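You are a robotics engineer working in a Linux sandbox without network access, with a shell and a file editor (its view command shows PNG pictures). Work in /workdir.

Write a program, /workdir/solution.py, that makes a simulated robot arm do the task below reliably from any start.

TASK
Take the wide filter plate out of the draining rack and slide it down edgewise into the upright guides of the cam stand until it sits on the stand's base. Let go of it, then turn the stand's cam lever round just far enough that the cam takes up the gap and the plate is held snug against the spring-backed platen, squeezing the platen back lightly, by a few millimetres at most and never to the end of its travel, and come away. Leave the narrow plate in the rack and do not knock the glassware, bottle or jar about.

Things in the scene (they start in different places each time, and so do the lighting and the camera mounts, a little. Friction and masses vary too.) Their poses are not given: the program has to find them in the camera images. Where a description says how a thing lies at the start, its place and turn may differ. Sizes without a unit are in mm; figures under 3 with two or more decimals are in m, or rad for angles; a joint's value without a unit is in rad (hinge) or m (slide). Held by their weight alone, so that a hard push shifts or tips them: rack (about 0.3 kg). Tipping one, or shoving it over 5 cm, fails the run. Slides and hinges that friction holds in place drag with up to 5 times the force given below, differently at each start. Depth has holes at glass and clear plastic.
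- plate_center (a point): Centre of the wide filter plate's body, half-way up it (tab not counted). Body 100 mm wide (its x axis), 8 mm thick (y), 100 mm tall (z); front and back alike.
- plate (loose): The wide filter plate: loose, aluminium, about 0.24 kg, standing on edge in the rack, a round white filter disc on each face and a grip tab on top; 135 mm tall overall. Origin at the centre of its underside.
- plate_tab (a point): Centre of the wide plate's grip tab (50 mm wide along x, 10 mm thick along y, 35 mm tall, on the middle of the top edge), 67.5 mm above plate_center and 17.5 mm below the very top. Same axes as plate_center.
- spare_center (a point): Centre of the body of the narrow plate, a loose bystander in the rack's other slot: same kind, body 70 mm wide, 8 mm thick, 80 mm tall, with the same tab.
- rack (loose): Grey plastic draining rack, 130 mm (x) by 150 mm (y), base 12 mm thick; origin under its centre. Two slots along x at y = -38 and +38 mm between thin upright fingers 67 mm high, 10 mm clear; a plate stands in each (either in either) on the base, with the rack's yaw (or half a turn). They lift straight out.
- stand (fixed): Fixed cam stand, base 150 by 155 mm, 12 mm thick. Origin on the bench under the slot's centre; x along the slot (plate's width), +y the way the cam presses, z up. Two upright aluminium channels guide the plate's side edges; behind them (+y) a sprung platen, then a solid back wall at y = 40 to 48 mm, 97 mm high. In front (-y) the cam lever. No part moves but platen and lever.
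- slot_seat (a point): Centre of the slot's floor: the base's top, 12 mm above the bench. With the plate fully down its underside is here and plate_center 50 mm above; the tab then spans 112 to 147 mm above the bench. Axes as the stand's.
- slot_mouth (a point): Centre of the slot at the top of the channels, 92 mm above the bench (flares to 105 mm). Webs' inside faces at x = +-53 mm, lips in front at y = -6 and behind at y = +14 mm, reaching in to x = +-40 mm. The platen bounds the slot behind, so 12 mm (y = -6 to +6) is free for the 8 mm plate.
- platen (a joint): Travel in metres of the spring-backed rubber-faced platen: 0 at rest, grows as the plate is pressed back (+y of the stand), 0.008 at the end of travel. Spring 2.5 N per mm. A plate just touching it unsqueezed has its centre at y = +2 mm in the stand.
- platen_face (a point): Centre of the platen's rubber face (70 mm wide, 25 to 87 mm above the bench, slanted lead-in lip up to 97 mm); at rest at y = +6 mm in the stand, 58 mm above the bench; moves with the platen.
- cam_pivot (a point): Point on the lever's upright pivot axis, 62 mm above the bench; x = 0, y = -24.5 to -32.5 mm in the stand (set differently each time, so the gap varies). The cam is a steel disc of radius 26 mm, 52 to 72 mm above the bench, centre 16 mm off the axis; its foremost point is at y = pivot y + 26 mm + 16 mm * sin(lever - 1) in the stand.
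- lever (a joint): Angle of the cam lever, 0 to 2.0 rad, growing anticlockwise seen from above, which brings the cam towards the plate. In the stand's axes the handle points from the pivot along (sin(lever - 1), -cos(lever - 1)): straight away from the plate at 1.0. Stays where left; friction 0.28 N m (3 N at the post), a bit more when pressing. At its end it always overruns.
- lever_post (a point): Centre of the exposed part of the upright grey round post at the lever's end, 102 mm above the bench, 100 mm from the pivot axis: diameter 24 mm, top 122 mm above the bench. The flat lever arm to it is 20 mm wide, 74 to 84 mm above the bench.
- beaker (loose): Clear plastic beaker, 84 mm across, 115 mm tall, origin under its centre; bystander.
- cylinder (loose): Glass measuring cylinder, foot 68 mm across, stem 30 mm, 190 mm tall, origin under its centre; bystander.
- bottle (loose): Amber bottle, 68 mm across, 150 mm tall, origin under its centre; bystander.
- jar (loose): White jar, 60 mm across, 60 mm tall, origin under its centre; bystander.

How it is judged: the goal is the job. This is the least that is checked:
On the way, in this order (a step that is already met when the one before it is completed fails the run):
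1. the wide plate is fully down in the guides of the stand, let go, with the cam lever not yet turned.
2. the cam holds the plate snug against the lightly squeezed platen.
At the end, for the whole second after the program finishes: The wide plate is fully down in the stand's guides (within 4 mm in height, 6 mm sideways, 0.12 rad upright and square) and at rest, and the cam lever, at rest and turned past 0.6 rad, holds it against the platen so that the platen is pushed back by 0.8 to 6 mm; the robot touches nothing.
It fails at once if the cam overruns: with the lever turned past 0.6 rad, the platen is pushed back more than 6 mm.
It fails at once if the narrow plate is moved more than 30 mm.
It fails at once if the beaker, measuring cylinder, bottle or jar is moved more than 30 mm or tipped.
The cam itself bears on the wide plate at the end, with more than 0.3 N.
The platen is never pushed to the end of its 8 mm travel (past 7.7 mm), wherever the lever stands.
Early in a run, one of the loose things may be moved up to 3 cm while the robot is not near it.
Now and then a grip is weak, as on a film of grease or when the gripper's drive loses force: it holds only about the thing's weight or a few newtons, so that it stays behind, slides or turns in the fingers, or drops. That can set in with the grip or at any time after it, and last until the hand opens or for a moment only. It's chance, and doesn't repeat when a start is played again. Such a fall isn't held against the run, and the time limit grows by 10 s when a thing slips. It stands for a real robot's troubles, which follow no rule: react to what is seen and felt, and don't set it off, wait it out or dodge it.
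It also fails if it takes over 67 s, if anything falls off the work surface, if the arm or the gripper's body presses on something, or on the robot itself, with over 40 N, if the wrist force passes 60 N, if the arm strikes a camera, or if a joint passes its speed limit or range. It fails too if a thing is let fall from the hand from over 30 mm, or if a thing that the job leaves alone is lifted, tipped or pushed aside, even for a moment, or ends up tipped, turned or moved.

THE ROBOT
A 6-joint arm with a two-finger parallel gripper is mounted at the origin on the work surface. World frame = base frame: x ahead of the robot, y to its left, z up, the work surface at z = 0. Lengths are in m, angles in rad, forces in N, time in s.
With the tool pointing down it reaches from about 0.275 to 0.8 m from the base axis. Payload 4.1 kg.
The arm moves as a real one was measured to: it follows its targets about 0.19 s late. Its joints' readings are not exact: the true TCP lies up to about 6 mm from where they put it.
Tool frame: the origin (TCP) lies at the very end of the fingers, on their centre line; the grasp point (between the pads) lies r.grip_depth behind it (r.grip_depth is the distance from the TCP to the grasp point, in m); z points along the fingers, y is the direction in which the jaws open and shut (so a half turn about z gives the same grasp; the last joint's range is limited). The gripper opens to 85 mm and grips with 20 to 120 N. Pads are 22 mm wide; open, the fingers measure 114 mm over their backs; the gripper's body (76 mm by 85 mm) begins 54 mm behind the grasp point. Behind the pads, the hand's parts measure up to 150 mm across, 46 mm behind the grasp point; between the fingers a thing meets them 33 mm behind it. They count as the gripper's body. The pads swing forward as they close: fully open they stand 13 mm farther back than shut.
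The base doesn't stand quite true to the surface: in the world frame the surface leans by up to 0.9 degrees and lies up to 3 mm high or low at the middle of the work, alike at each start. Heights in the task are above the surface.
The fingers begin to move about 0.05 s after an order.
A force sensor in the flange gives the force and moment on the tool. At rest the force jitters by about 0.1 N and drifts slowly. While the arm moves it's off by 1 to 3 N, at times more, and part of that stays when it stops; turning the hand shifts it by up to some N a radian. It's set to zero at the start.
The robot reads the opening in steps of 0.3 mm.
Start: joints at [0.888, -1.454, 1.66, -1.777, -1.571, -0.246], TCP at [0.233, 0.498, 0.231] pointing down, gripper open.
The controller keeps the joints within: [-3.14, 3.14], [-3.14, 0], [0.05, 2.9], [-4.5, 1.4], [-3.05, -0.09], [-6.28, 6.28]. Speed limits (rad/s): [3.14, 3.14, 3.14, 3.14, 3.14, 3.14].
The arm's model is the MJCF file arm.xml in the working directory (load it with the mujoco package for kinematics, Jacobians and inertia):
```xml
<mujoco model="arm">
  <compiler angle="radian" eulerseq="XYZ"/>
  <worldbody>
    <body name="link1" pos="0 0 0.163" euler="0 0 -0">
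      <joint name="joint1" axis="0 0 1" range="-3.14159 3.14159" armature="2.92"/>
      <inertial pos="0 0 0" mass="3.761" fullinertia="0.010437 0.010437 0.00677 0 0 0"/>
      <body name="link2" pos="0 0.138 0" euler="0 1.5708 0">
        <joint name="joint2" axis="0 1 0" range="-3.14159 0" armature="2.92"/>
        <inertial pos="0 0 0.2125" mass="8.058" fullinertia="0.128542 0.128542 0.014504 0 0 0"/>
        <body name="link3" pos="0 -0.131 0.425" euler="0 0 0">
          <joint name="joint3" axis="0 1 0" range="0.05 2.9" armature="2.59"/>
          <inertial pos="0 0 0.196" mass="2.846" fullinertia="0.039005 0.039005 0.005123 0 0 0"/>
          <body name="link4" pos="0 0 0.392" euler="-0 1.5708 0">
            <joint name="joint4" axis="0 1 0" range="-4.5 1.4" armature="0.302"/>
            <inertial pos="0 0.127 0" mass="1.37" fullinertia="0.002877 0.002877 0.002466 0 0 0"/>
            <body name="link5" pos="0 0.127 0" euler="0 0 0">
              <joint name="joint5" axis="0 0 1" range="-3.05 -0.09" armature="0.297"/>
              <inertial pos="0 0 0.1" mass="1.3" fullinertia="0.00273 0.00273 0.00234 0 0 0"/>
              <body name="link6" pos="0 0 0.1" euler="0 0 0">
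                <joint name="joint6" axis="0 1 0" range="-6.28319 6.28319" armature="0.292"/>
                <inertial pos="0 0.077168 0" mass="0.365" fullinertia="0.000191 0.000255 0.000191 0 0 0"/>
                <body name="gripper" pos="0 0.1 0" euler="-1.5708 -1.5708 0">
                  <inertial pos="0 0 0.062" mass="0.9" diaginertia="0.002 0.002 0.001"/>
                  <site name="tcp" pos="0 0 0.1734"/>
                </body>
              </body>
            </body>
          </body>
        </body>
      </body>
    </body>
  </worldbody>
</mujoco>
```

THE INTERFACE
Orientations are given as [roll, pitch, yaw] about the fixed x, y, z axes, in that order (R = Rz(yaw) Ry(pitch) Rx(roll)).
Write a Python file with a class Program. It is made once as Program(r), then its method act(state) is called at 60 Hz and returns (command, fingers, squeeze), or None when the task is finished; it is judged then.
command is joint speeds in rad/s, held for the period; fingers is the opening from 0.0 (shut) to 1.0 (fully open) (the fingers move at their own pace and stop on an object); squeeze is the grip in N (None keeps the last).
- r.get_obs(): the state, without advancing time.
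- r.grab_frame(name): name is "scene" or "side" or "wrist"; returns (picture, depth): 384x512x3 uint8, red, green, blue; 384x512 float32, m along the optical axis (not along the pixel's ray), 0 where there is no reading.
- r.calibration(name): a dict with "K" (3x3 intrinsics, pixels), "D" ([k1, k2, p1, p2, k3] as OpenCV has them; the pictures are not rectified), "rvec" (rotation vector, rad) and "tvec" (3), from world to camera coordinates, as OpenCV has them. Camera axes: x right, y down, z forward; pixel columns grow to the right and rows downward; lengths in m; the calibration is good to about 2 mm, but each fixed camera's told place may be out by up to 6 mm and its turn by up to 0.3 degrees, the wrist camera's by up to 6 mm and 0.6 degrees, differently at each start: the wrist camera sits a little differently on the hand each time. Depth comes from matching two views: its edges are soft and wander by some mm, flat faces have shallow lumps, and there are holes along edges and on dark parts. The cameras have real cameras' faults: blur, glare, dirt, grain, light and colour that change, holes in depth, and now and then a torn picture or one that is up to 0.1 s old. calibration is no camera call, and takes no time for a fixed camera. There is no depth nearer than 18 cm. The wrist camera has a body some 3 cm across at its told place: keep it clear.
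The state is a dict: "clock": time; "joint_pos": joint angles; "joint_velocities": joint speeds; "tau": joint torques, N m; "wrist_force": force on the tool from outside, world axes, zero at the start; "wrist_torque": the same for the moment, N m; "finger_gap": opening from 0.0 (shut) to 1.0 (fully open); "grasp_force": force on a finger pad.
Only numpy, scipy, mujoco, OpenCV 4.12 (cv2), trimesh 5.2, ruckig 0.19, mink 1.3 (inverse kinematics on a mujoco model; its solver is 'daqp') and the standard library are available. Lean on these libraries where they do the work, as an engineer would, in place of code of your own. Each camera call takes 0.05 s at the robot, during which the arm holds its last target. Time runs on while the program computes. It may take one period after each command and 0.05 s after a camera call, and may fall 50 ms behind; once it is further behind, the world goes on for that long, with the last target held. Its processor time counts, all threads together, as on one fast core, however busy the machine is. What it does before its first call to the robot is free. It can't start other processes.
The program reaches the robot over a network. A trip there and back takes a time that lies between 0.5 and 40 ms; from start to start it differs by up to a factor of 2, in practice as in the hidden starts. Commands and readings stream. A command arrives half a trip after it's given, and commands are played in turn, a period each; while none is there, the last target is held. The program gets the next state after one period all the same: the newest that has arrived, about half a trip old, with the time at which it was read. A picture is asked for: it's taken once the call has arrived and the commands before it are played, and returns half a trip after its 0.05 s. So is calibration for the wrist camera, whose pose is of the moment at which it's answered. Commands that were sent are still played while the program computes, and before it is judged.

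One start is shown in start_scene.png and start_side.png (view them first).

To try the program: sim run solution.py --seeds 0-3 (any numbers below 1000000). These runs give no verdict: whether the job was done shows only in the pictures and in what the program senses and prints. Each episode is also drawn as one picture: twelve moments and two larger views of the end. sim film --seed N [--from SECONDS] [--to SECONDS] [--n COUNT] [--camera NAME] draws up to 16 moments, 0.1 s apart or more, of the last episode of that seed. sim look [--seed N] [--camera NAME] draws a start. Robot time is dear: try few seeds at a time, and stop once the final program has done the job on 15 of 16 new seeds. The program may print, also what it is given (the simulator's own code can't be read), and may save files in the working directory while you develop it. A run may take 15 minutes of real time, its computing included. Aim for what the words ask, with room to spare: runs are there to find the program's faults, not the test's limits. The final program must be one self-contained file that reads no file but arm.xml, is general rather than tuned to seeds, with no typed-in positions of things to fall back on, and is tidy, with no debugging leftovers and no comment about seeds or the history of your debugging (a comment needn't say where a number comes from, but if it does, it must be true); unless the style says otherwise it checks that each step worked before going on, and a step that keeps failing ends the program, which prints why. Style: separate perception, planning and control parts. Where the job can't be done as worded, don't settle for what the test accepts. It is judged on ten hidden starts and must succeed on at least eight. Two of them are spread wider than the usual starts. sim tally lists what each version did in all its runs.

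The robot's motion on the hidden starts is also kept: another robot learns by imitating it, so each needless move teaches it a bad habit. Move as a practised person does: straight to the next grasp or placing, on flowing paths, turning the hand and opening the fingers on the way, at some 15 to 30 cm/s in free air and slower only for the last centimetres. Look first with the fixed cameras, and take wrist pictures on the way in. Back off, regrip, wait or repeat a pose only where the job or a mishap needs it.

View /workdir/start_scene.png

View /workdir/start_side.png

```bash
cd /workdir; ls -la; cat arm.xml; sim --help; sim run --help; sim look --help; sim film --help; nproc; python -V
```

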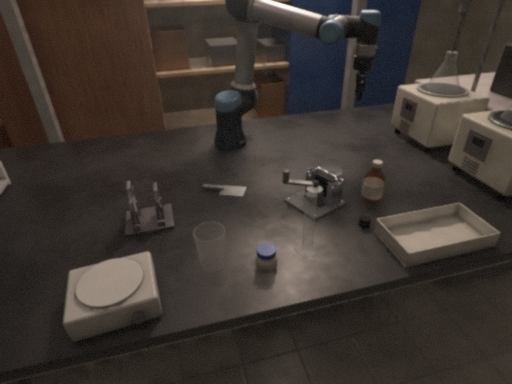

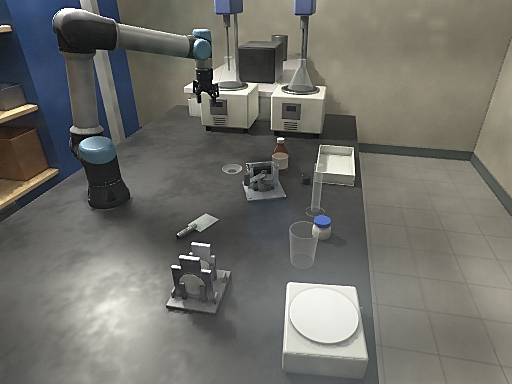

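```text
total 544
drwxr-xr-x  3 agent agent   4096 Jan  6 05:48 .
drwxr-xr-x 23 root  root    4096 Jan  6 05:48 ..
-rw-r--r--  1 agent agent   1908 Jan  1  1970 arm.xml
drwxr-xr-x  2 agent agent   4096 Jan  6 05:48 pics
-rw-r--r--  1 agent agent 266950 Jan  1  1970 start_scene.png
-rw-r--r--  1 agent agent 266452 Jan  1  1970 start_side.png
<mujoco model="arm">
  <compiler angle="radian" eulerseq="XYZ"/>
  <worldbody>
    <body name="link1" pos="0 0 0.163" euler="0 0 -0">
      <joint name="joint1" axis="0 0 1" range="-3.14159 3.14159" armature="2.92"/>
      <inertial pos="0 0 0" mass="3.761" fullinertia="0.010437 0.010437 0.00677 0 0 0"/>
      <body name="link2" pos="0 0.138 0" euler="0 1.5708 0">
        <joint name="joint2" axis="0 1 0" range="-3.14159 0" armature="2.92"/>
        <inertial pos="0 0 0.2125" mass="8.058" fullinertia="0.128542 0.128542 0.014504 0 0 0"/>
        <body name="link3" pos="0 -0.131 0.425" euler="0 0 0">
          <joint name="joint3" axis="0 1 0" range="0.05 2.9" armature="2.59"/>
          <inertial pos="0 0 0.196" mass="2.846" fullinertia="0.039005 0.039005 0.005123 0 0 0"/>
          <body name="link4" pos="0 0 0.392" euler="-0 1.5708 0">
            <joint name="joint4" axis="0 1 0" range="-4.5 1.4" armature="0.302"/>
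            <inertial pos="0 0.127 0" mass="1.37" fullinertia="0.002877 0.002877 0.002466 0 0 0"/>
            <body name="link5" pos="0 0.127 0" euler="0 0 0">
              <joint name="joint5" axis="0 0 1" range="-3.05 -0.09" armature="0.297"/>
              <inertial pos="0 0 0.1" mass="1.3" fullinertia="0.00273 0.00273 0.00234 0 0 0"/>
              <body name="link6" pos="0 0 0.1" euler="0 0 0">
                <joint name="joint6" axis="0 1 0" range="-6.28319 6.28319" armature="0.292"/>
                <inertial pos="0 0.077168 0" mass="0.365" fullinertia="0.000191 0.000255 0.000191 0 0 0"/>
                <body name="gripper" pos="0 0.1 0" euler="-1.5708 -1.5708 0">
                  <inertial pos="0 0 0.062" mass="0.9" diaginertia="0.002 0.002 0.001"/>
                  <site name="tcp" pos="0 0 0.1734"/>
                </body>
              </body>
            </body>
          </body>
        </body>
      </body>
    </body>
  </worldbody>
</mujoco>usage: sim [-h] {run,look,film,tally} ...

positional arguments:
  {run,look,film,tally}

options:
  -h, --help            show this help message and exit
usage: sim run [-h] [--seeds SEEDS] [--film] program

positional arguments:
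  program

options:
  -h, --help     show this help message and exit
  --seeds SEEDS
  --film
usage: sim look [-h] [--seed SEED] [--camera CAMERA]

options:
  -h, --help       show this help message and exit
  --seed SEED
  --camera CAMERA
usage: sim film [-h] [--seed SEED] [--from START] [--to STOP] [--n N]
                [--camera CAMERA]

options:
  -h, --help       show this help message and exit
  --seed SEED
  --from START
  --to STOP
  --n N
  --camera CAMERA
4
Python 3.13.15
```

```bash
cd /workdir; mkdir -p dev data; cat > dev/cap.py <<'E'
import numpy as np, pickle, time, os
class Program:
    def __init__(s,r):
        s.r=r
        print([a for a in dir(r) if not a.startswith('_')], r.grip_depth)
    def act(s,st):
        r=s.r; d={'st':st}
        for n in ['scene','side','wrist']:
            d[n]=[r.grab_frame(n) for _ in range(3)]
            d[n+'_cal']=r.calibration(n)
        k=len([f for f in os.listdir('/workdir/data') if f.startswith('cap')])
        pickle.dump(d,open(f'/workdir/data/cap{k}_{os.getpid()}.pkl','wb'))
        print(k,st, r.get_obs()['clock']); print({n:d[n+'_cal'] for n in ['scene','side','wrist']})
        return None
E
time sim run dev/cap.py --seeds 0-1; ls data pics; sim tally
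```

```text
seed 0: ran (1.98 s)
  peaks (forces smoothed over 0.04 s; joint_speed as a share of its limit): {'wrist_N': 0.03, 'joint_speed': 0.0}
  printed:
    ['Unreachable', 'calibration', 'get_obs', 'grab_frame', 'grip_depth'] 0.0187
    0 {'clock': 0.0, 'joint_pos': array([ 0.887892, -1.4535  ,  1.66002 , -1.777296, -1.5708  , -0.24612 ]), 'joint_velocities': array([ 1.79446953e-04, -5.86875636e-05, -5.51870277e-04, -6.48364440e-04,
           -7.64127830e-04, -3.22183852e-04]), 'tau': array([-4.22838804e-01, -2.75447274e+01, -2.27064347e+01, -2.55308010e+00,
           -1.55250680e-02,  1.21851241e-02]), 'wrist_force': array([0., 0., 0.]), 'wrist_torque': array([-3.35537325e-05, -4.72111736e-04,  2.85585299e-04]), 'grasp_force': 0.0, 'finger_gap': 1.0000936768149882} 0.675
    {'scene': {'K': array([[343.84,   0.  , 256.3 ],
           [  0.  , 343.68, 191.82],
           [  0.  ,   0.  ,   1.  ]]), 'D': array([-0.028 ,  0.0185,  0.    ,  0.    ,  0.    ]), 'rvec': array([ 1.79960396,  1.36813079, -0.73249482]), 'tvec': array([-0.14786598, -0.24388872,  1.60532281])}, 'side': {'K': array([[345.12      ,   0.        , 263.21733333],
           [  0.        , 344.74666667, 191.98      ],
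           [  0.        ,   0.        ,   1.        ]]), 'D': array([-5.457e-02,  6.415e-02,  2.800e-04, -1.000e-05, -2.073e-02]), 'rvec': array([ 2.06907561,  0.19959165, -0.12621585]), 'tvec': array([-0.59419444,  0.0215921 ,  1.3132593 ])}, 'wrist': {'K': array([[272.152,   0.   , 255.5  ],
           [  0.   , 271.784, 191.5  ],
           [  0.   ,   0.   ,   1.   ]]), 'D': array([-0.19051,  0.02   ,  0.     ,  0.     ,  0.     ]), 'rvec': array([-2.7867206 ,  0.62004001,  0.08969474]), 'tvec': array([-0.01176411,  0.49001843,  0.53842927])}}
seed 1: ran (2.11 s)
  peaks (forces smoothed over 0.04 s; joint_speed as a share of its limit): {'wrist_N': 0.03, 'joint_speed': 0.0}
  printed:
    ['Unreachable', 'calibration', 'get_obs', 'grab_frame', 'grip_depth'] 0.0187
    1 {'clock': 0.0, 'joint_pos': array([ 0.887904, -1.4535  ,  1.659996, -1.777308, -1.5708  , -0.246096]), 'joint_velocities': array([-0.00024335,  0.00023936, -0.00046169, -0.00041935,  0.00041239,
            0.00021129]), 'tau': array([-4.16235664e-01, -2.75846566e+01, -2.26913641e+01, -2.54855808e+00,
            1.81230638e-02,  2.83610112e-02]), 'wrist_force': array([0., 0., 0.]), 'wrist_torque': array([0.00547204, 0.00364782, 0.00206193]), 'grasp_force': 0.0, 'finger_gap': 1.0000936768149882} 0.7917
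    {'scene': {'K': array([[343.84,   0.  , 256.3 ],
           [  0.  , 343.68, 191.82],
           [  0.  ,   0.  ,   1.  ]]), 'D': array([-0.028 ,  0.0185,  0.    ,  0.    ,  0.    ]), 'rvec': array([ 1.79119529,  1.3225181 , -0.7298761 ]), 'tvec': array([-0.17339433, -0.23127415,  1.59400762])}, 'side': {'K': array([[345.12      ,   0.        , 263.21733333],
           [  0.        , 344.74666667, 191.98      ],
           [  0.        ,   0.        ,   1.        ]]), 'D': array([-5.457e-02,  6.415e-02,  2.800e-04, -1.000e-05, -2.073e-02]), 'rvec': array([ 2.08761761,  0.16259189, -0.14951173]), 'tvec': array([-0.59350001,  0.04487156,  1.30915359])}, 'wrist': {'K': array([[272.152,   0.   , 255.5  ],
           [  0.   , 271.784, 191.5  ],
           [  0.   ,   0.   ,   1.   ]]), 'D': array([-0.19051,  0.02   ,  0.     ,  0.     ,  0.     ]), 'rvec': array([-2.78672063,  0.62004023,  0.08969458]), 'tvec': array([-0.01176804,  0.49001674,  0.53843442])}}
2 run
data:
cap0_910.pkl
cap1_912.pkl

pics:
version 1, dev/cap.py: 2 runs, on seeds 0-1; peak wrist force 0 N, highest fall 0 mm, largest shift of a thing to be left alone 0 mm
The program as it stands hasn't run.

real	0m12.095s
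user	0m0.057s
sys	0m0.004s
```

```bash
cd /workdir; sim run dev/cap.py --seeds 2-9 >/dev/null; ls data pics; sim look --seed 1 --camera wrist; sim look --seed 1;  ls pics; python -c "import matplotlib; print(matplotlib.__version__)"; pip list 2>/dev/null
```

```text
data:
cap0_910.pkl
cap1_912.pkl
cap2_2017.pkl
cap3_2015.pkl
cap4_2016.pkl
cap5_2018.pkl
cap6_3969.pkl
cap7_3975.pkl
cap8_3972.pkl
cap9_3978.pkl

pics:
picture: /workdir/pics/look_1.png
picture: /workdir/pics/look_2.png
look_1.png
look_2.png
Traceback (most recent call last):
  File "<string>", line 1, in <module>
    import matplotlib; print(matplotlib.__version__)
    ^^^^^^^^^^^^^^^^^
ModuleNotFoundError: No module named 'matplotlib'
```

```bash
cd /workdir; cat > dev/v.py <<'E'
import pickle,glob,cv2,numpy as np
fs=sorted(glob.glob('data/cap*'))
for cam in ['scene','side','wrist']:
    ims=[pickle.load(open(f,'rb'))[cam][0][0] for f in fs]
    ims+= [ims[0]*0]*2
    cv2.imwrite(f'pics/all_{cam}.png',np.vstack([np.hstack(ims[i:i+4]) for i in range(0,12,4)])[...,::-1])
d=pickle.load(open(fs[0],'rb'))
from scipy.spatial.transform import Rotation as R
for f in fs:
  d=pickle.load(open(f,'rb'))
  for cam in ['scene','side','wrist']:
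    c=d[cam+'_cal'];Rm=R.from_rotvec(c['rvec']).as_matrix();print(f,cam,(-Rm.T@c['tvec']).round(3),Rm[2].round(3))
E
python dev/v.py
```

View /workdir/pics/all_side.png

View /workdir/pics/all_scene.png

View /workdir/pics/all_wrist.png

```text
data/cap0_910.pkl scene [ 1.456 -0.246  0.692] [-0.801  0.219 -0.558]
data/cap0_910.pkl side [ 0.808 -1.     0.651] [-0.173  0.858 -0.484]
data/cap0_910.pkl wrist [0.275 0.561 0.375] [-0.121 -0.261 -0.958]
data/cap1_912.pkl scene [ 1.458 -0.268  0.654] [-0.809  0.249 -0.533]
data/cap1_912.pkl side [ 0.808 -0.986  0.665] [-0.173  0.85  -0.497]
data/cap1_912.pkl wrist [0.275 0.561 0.375] [-0.121 -0.261 -0.958]
data/cap2_2017.pkl scene [ 1.462 -0.258  0.678] [-0.806  0.228 -0.547]
data/cap2_2017.pkl side [ 0.791 -0.989  0.671] [-0.17   0.858 -0.484]
data/cap2_2017.pkl wrist [0.275 0.561 0.375] [-0.121 -0.261 -0.958]
data/cap3_2015.pkl scene [ 1.475 -0.24   0.678] [-0.809  0.201 -0.553]
data/cap3_2015.pkl side [ 0.805 -0.982  0.687] [-0.162  0.838 -0.52 ]
data/cap3_2015.pkl wrist [0.275 0.561 0.375] [-0.121 -0.261 -0.958]
data/cap4_2016.pkl scene [ 1.474 -0.255  0.679] [-0.805  0.214 -0.554]
data/cap4_2016.pkl side [ 0.788 -0.976  0.652] [-0.171  0.855 -0.491]
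data/cap4_2016.pkl wrist [0.275 0.561 0.375] [-0.121 -0.261 -0.958]
data/cap5_2018.pkl scene [ 1.471 -0.23   0.679] [-0.818  0.216 -0.533]
data/cap5_2018.pkl side [ 0.824 -1.013  0.68 ] [-0.208  0.846 -0.491]
data/cap5_2018.pkl wrist [0.275 0.561 0.375] [-0.121 -0.261 -0.958]
data/cap6_3969.pkl scene [ 1.457 -0.252  0.685] [-0.801  0.232 -0.551]
data/cap6_3969.pkl side [ 0.809 -1.     0.664] [-0.188  0.858 -0.479]
data/cap6_3969.pkl wrist [0.275 0.561 0.375] [-0.121 -0.261 -0.958]
data/cap7_3975.pkl scene [ 1.488 -0.247  0.652] [-0.833  0.207 -0.513]
data/cap7_3975.pkl side [ 0.824 -0.999  0.69 ] [-0.185  0.848 -0.497]
data/cap7_3975.pkl wrist [0.275 0.561 0.375] [-0.121 -0.261 -0.958]
data/cap8_3972.pkl scene [ 1.449 -0.263  0.653] [-0.81   0.229 -0.539]
data/cap8_3972.pkl side [ 0.79  -1.004  0.672] [-0.173  0.849 -0.499]
data/cap8_3972.pkl wrist [0.275 0.561 0.375] [-0.121 -0.261 -0.958]
data/cap9_3978.pkl scene [ 1.463 -0.239  0.665] [-0.815  0.227 -0.533]
data/cap9_3978.pkl side [ 0.822 -0.984  0.674] [-0.182  0.848 -0.498]
data/cap9_3978.pkl wrist [0.275 0.561 0.375] [-0.121 -0.261 -0.958]
```

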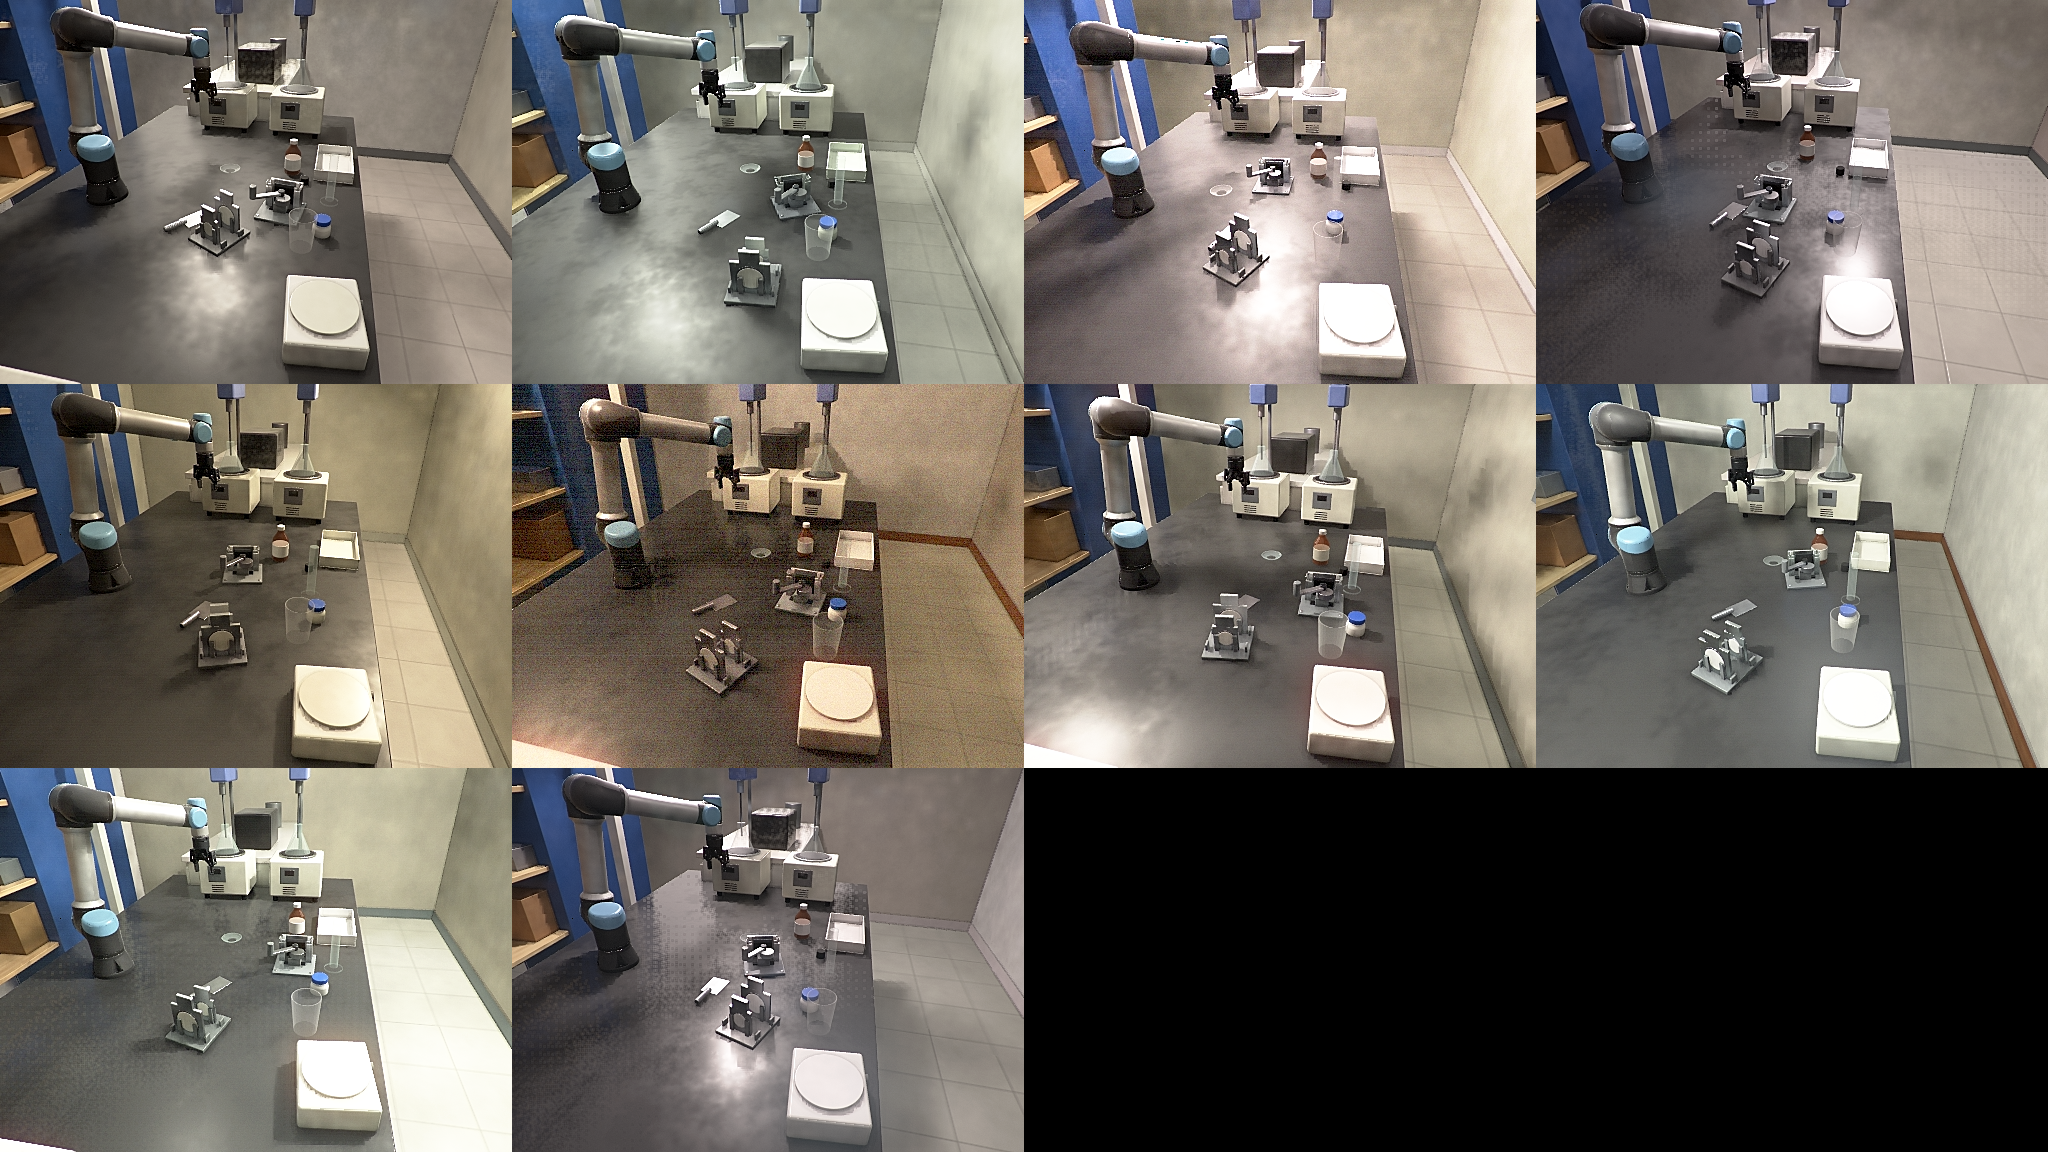

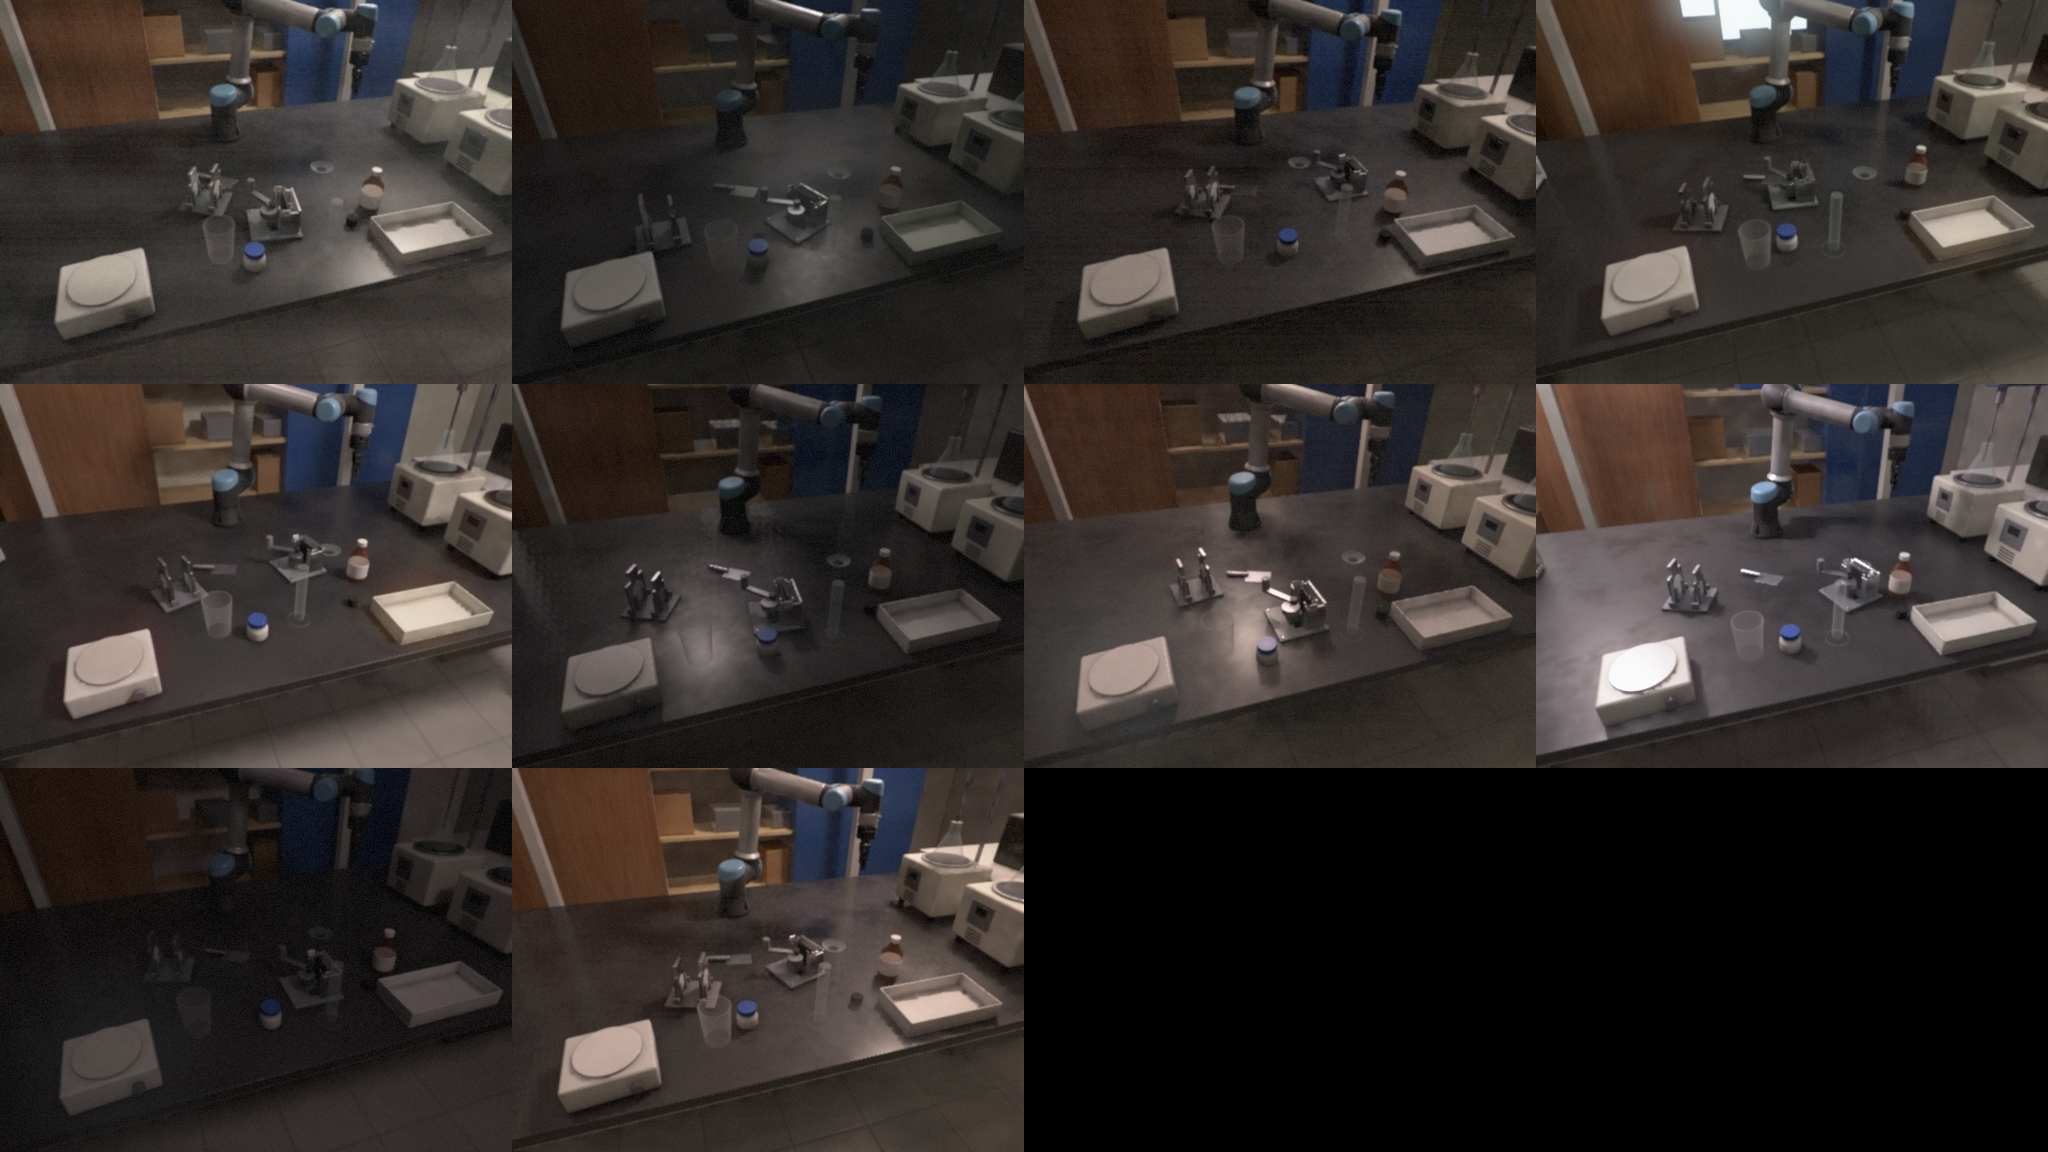

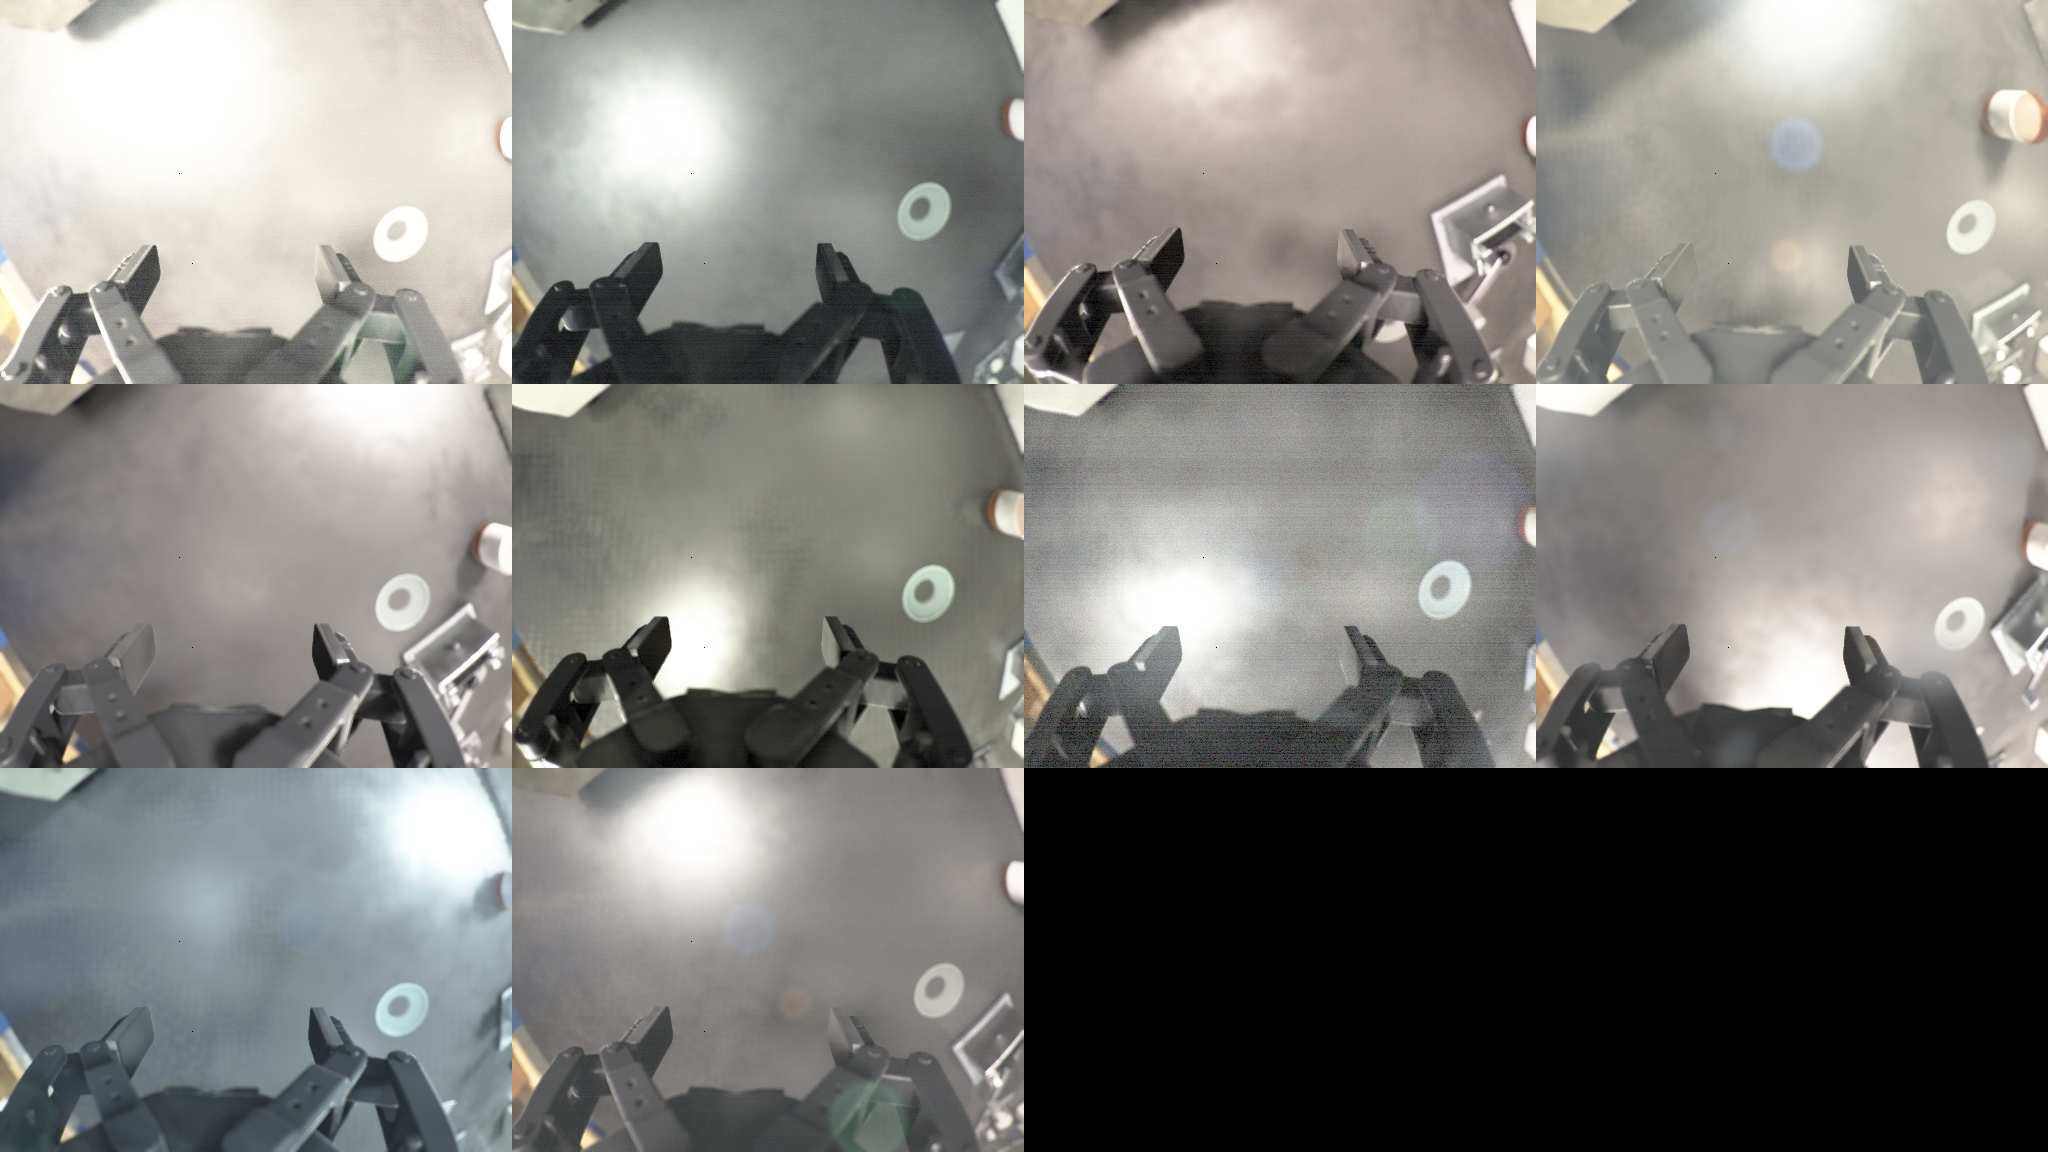

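```bash
cd /workdir; cat > dev/u.py <<'E'
import pickle,glob,cv2,numpy as np
from scipy.spatial.transform import Rotation as R
def rays(c):
    u,v=np.meshgrid(np.arange(512),np.arange(384))
    p=cv2.undistortPointsIter(np.stack([u,v],-1).reshape(-1,1,2).astype(np.float64),c['K'],c['D'],None,None,(3,30,1e-8)).reshape(384,512,2)
    return np.dstack([p,np.ones((384,512))])
def cloud(dep,c):
    Rm=R.from_rotvec(c['rvec']).as_matrix()
    return (rays(c)*dep[...,None]-c['tvec'])@Rm
def col(z,lo,hi,valid=None):
    im=cv2.applyColorMap((np.clip((z-lo)/(hi-lo),0,1)*255).astype(np.uint8),cv2.COLORMAP_TURBO)
    if valid is not None: im[~valid]=0
    return im
E
cat > dev/v2.py <<'E'
from u import *
fs=sorted(glob.glob('data/cap*'))
rows=[]
for f in fs[:3]:
    d=pickle.load(open(f,'rb')); row=[]
    for cam,sl in [('scene',np.s_[130:300,100:400]),('side',np.s_[140:310,120:420])]:
        dep=d[cam][0][1];P=cloud(dep,d[cam+'_cal'])
        row.append(cv2.resize(col(P[...,2],-.02,.16,dep>0)[sl],None,fx=3,fy=3,interpolation=0))
    rows.append(np.hstack(row))
cv2.imwrite('pics/a.png',np.vstack(rows))
T=[]
for f in fs[:6]:
    d=pickle.load(open(f,'rb'))
    im=np.zeros((600,400,3),np.uint8)
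    for ch,cam in enumerate(['scene','side']):
        dep=d[cam][0][1];P=cloud(dep,d[cam+'_cal'])[dep>0]
        t=P[(abs(P[:,2])<.015)&(P[:,0]>.3)&(P[:,0]<.8)&(abs(P[:,1])<.4)]
        A=np.c_[t[:,0]-.55,t[:,1],np.ones(len(t))];k=np.linalg.lstsq(A,t[:,2],rcond=None)[0];print(f,cam,k.round(4),np.std(A@k-t[:,2]).round(4))
        P=P[(P[:,2]>.03)&(P[:,2]<.2)]
        u=((P[:,0]-.25)/.0015).astype(int);v=((.45-P[:,1])/.0015).astype(int)
        m=(u>=0)&(u<400)&(v>=0)&(v<600); im[v[m],u[m],ch+1]=255
    T.append(im)
cv2.imwrite('pics/b.png',np.vstack([np.hstack(T[:3]),np.hstack(T[3:])]))
E
python dev/v2.py
```

View /workdir/pics/a.png

View /workdir/pics/b.png

```text
data/cap0_910.pkl scene [-0.0125  0.0004  0.0112] 0.0022
data/cap0_910.pkl side [-0.0162  0.0011  0.0002] 0.004
data/cap1_912.pkl scene [-0.0086 -0.0034  0.0005] 0.0047
data/cap1_912.pkl side [-0.0079 -0.0063 -0.0012] 0.0043
data/cap2_2017.pkl scene [-0.0179 -0.0023  0.0005] 0.0041
data/cap2_2017.pkl side [-0.0189 -0.0027  0.0015] 0.0035
data/cap3_2015.pkl scene [-0.0183 -0.0021 -0.0036] 0.0048
data/cap3_2015.pkl side [-0.0095 -0.0045  0.0005] 0.0044
data/cap4_2016.pkl scene [-0.016  -0.0048 -0.003 ] 0.0046
data/cap4_2016.pkl side [-0.0149 -0.0064 -0.0042] 0.0046
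data/cap5_2018.pkl scene [-0.0157 -0.0033  0.0041] 0.0035
data/cap5_2018.pkl side [-0.0122 -0.001  -0.0001] 0.0047
```

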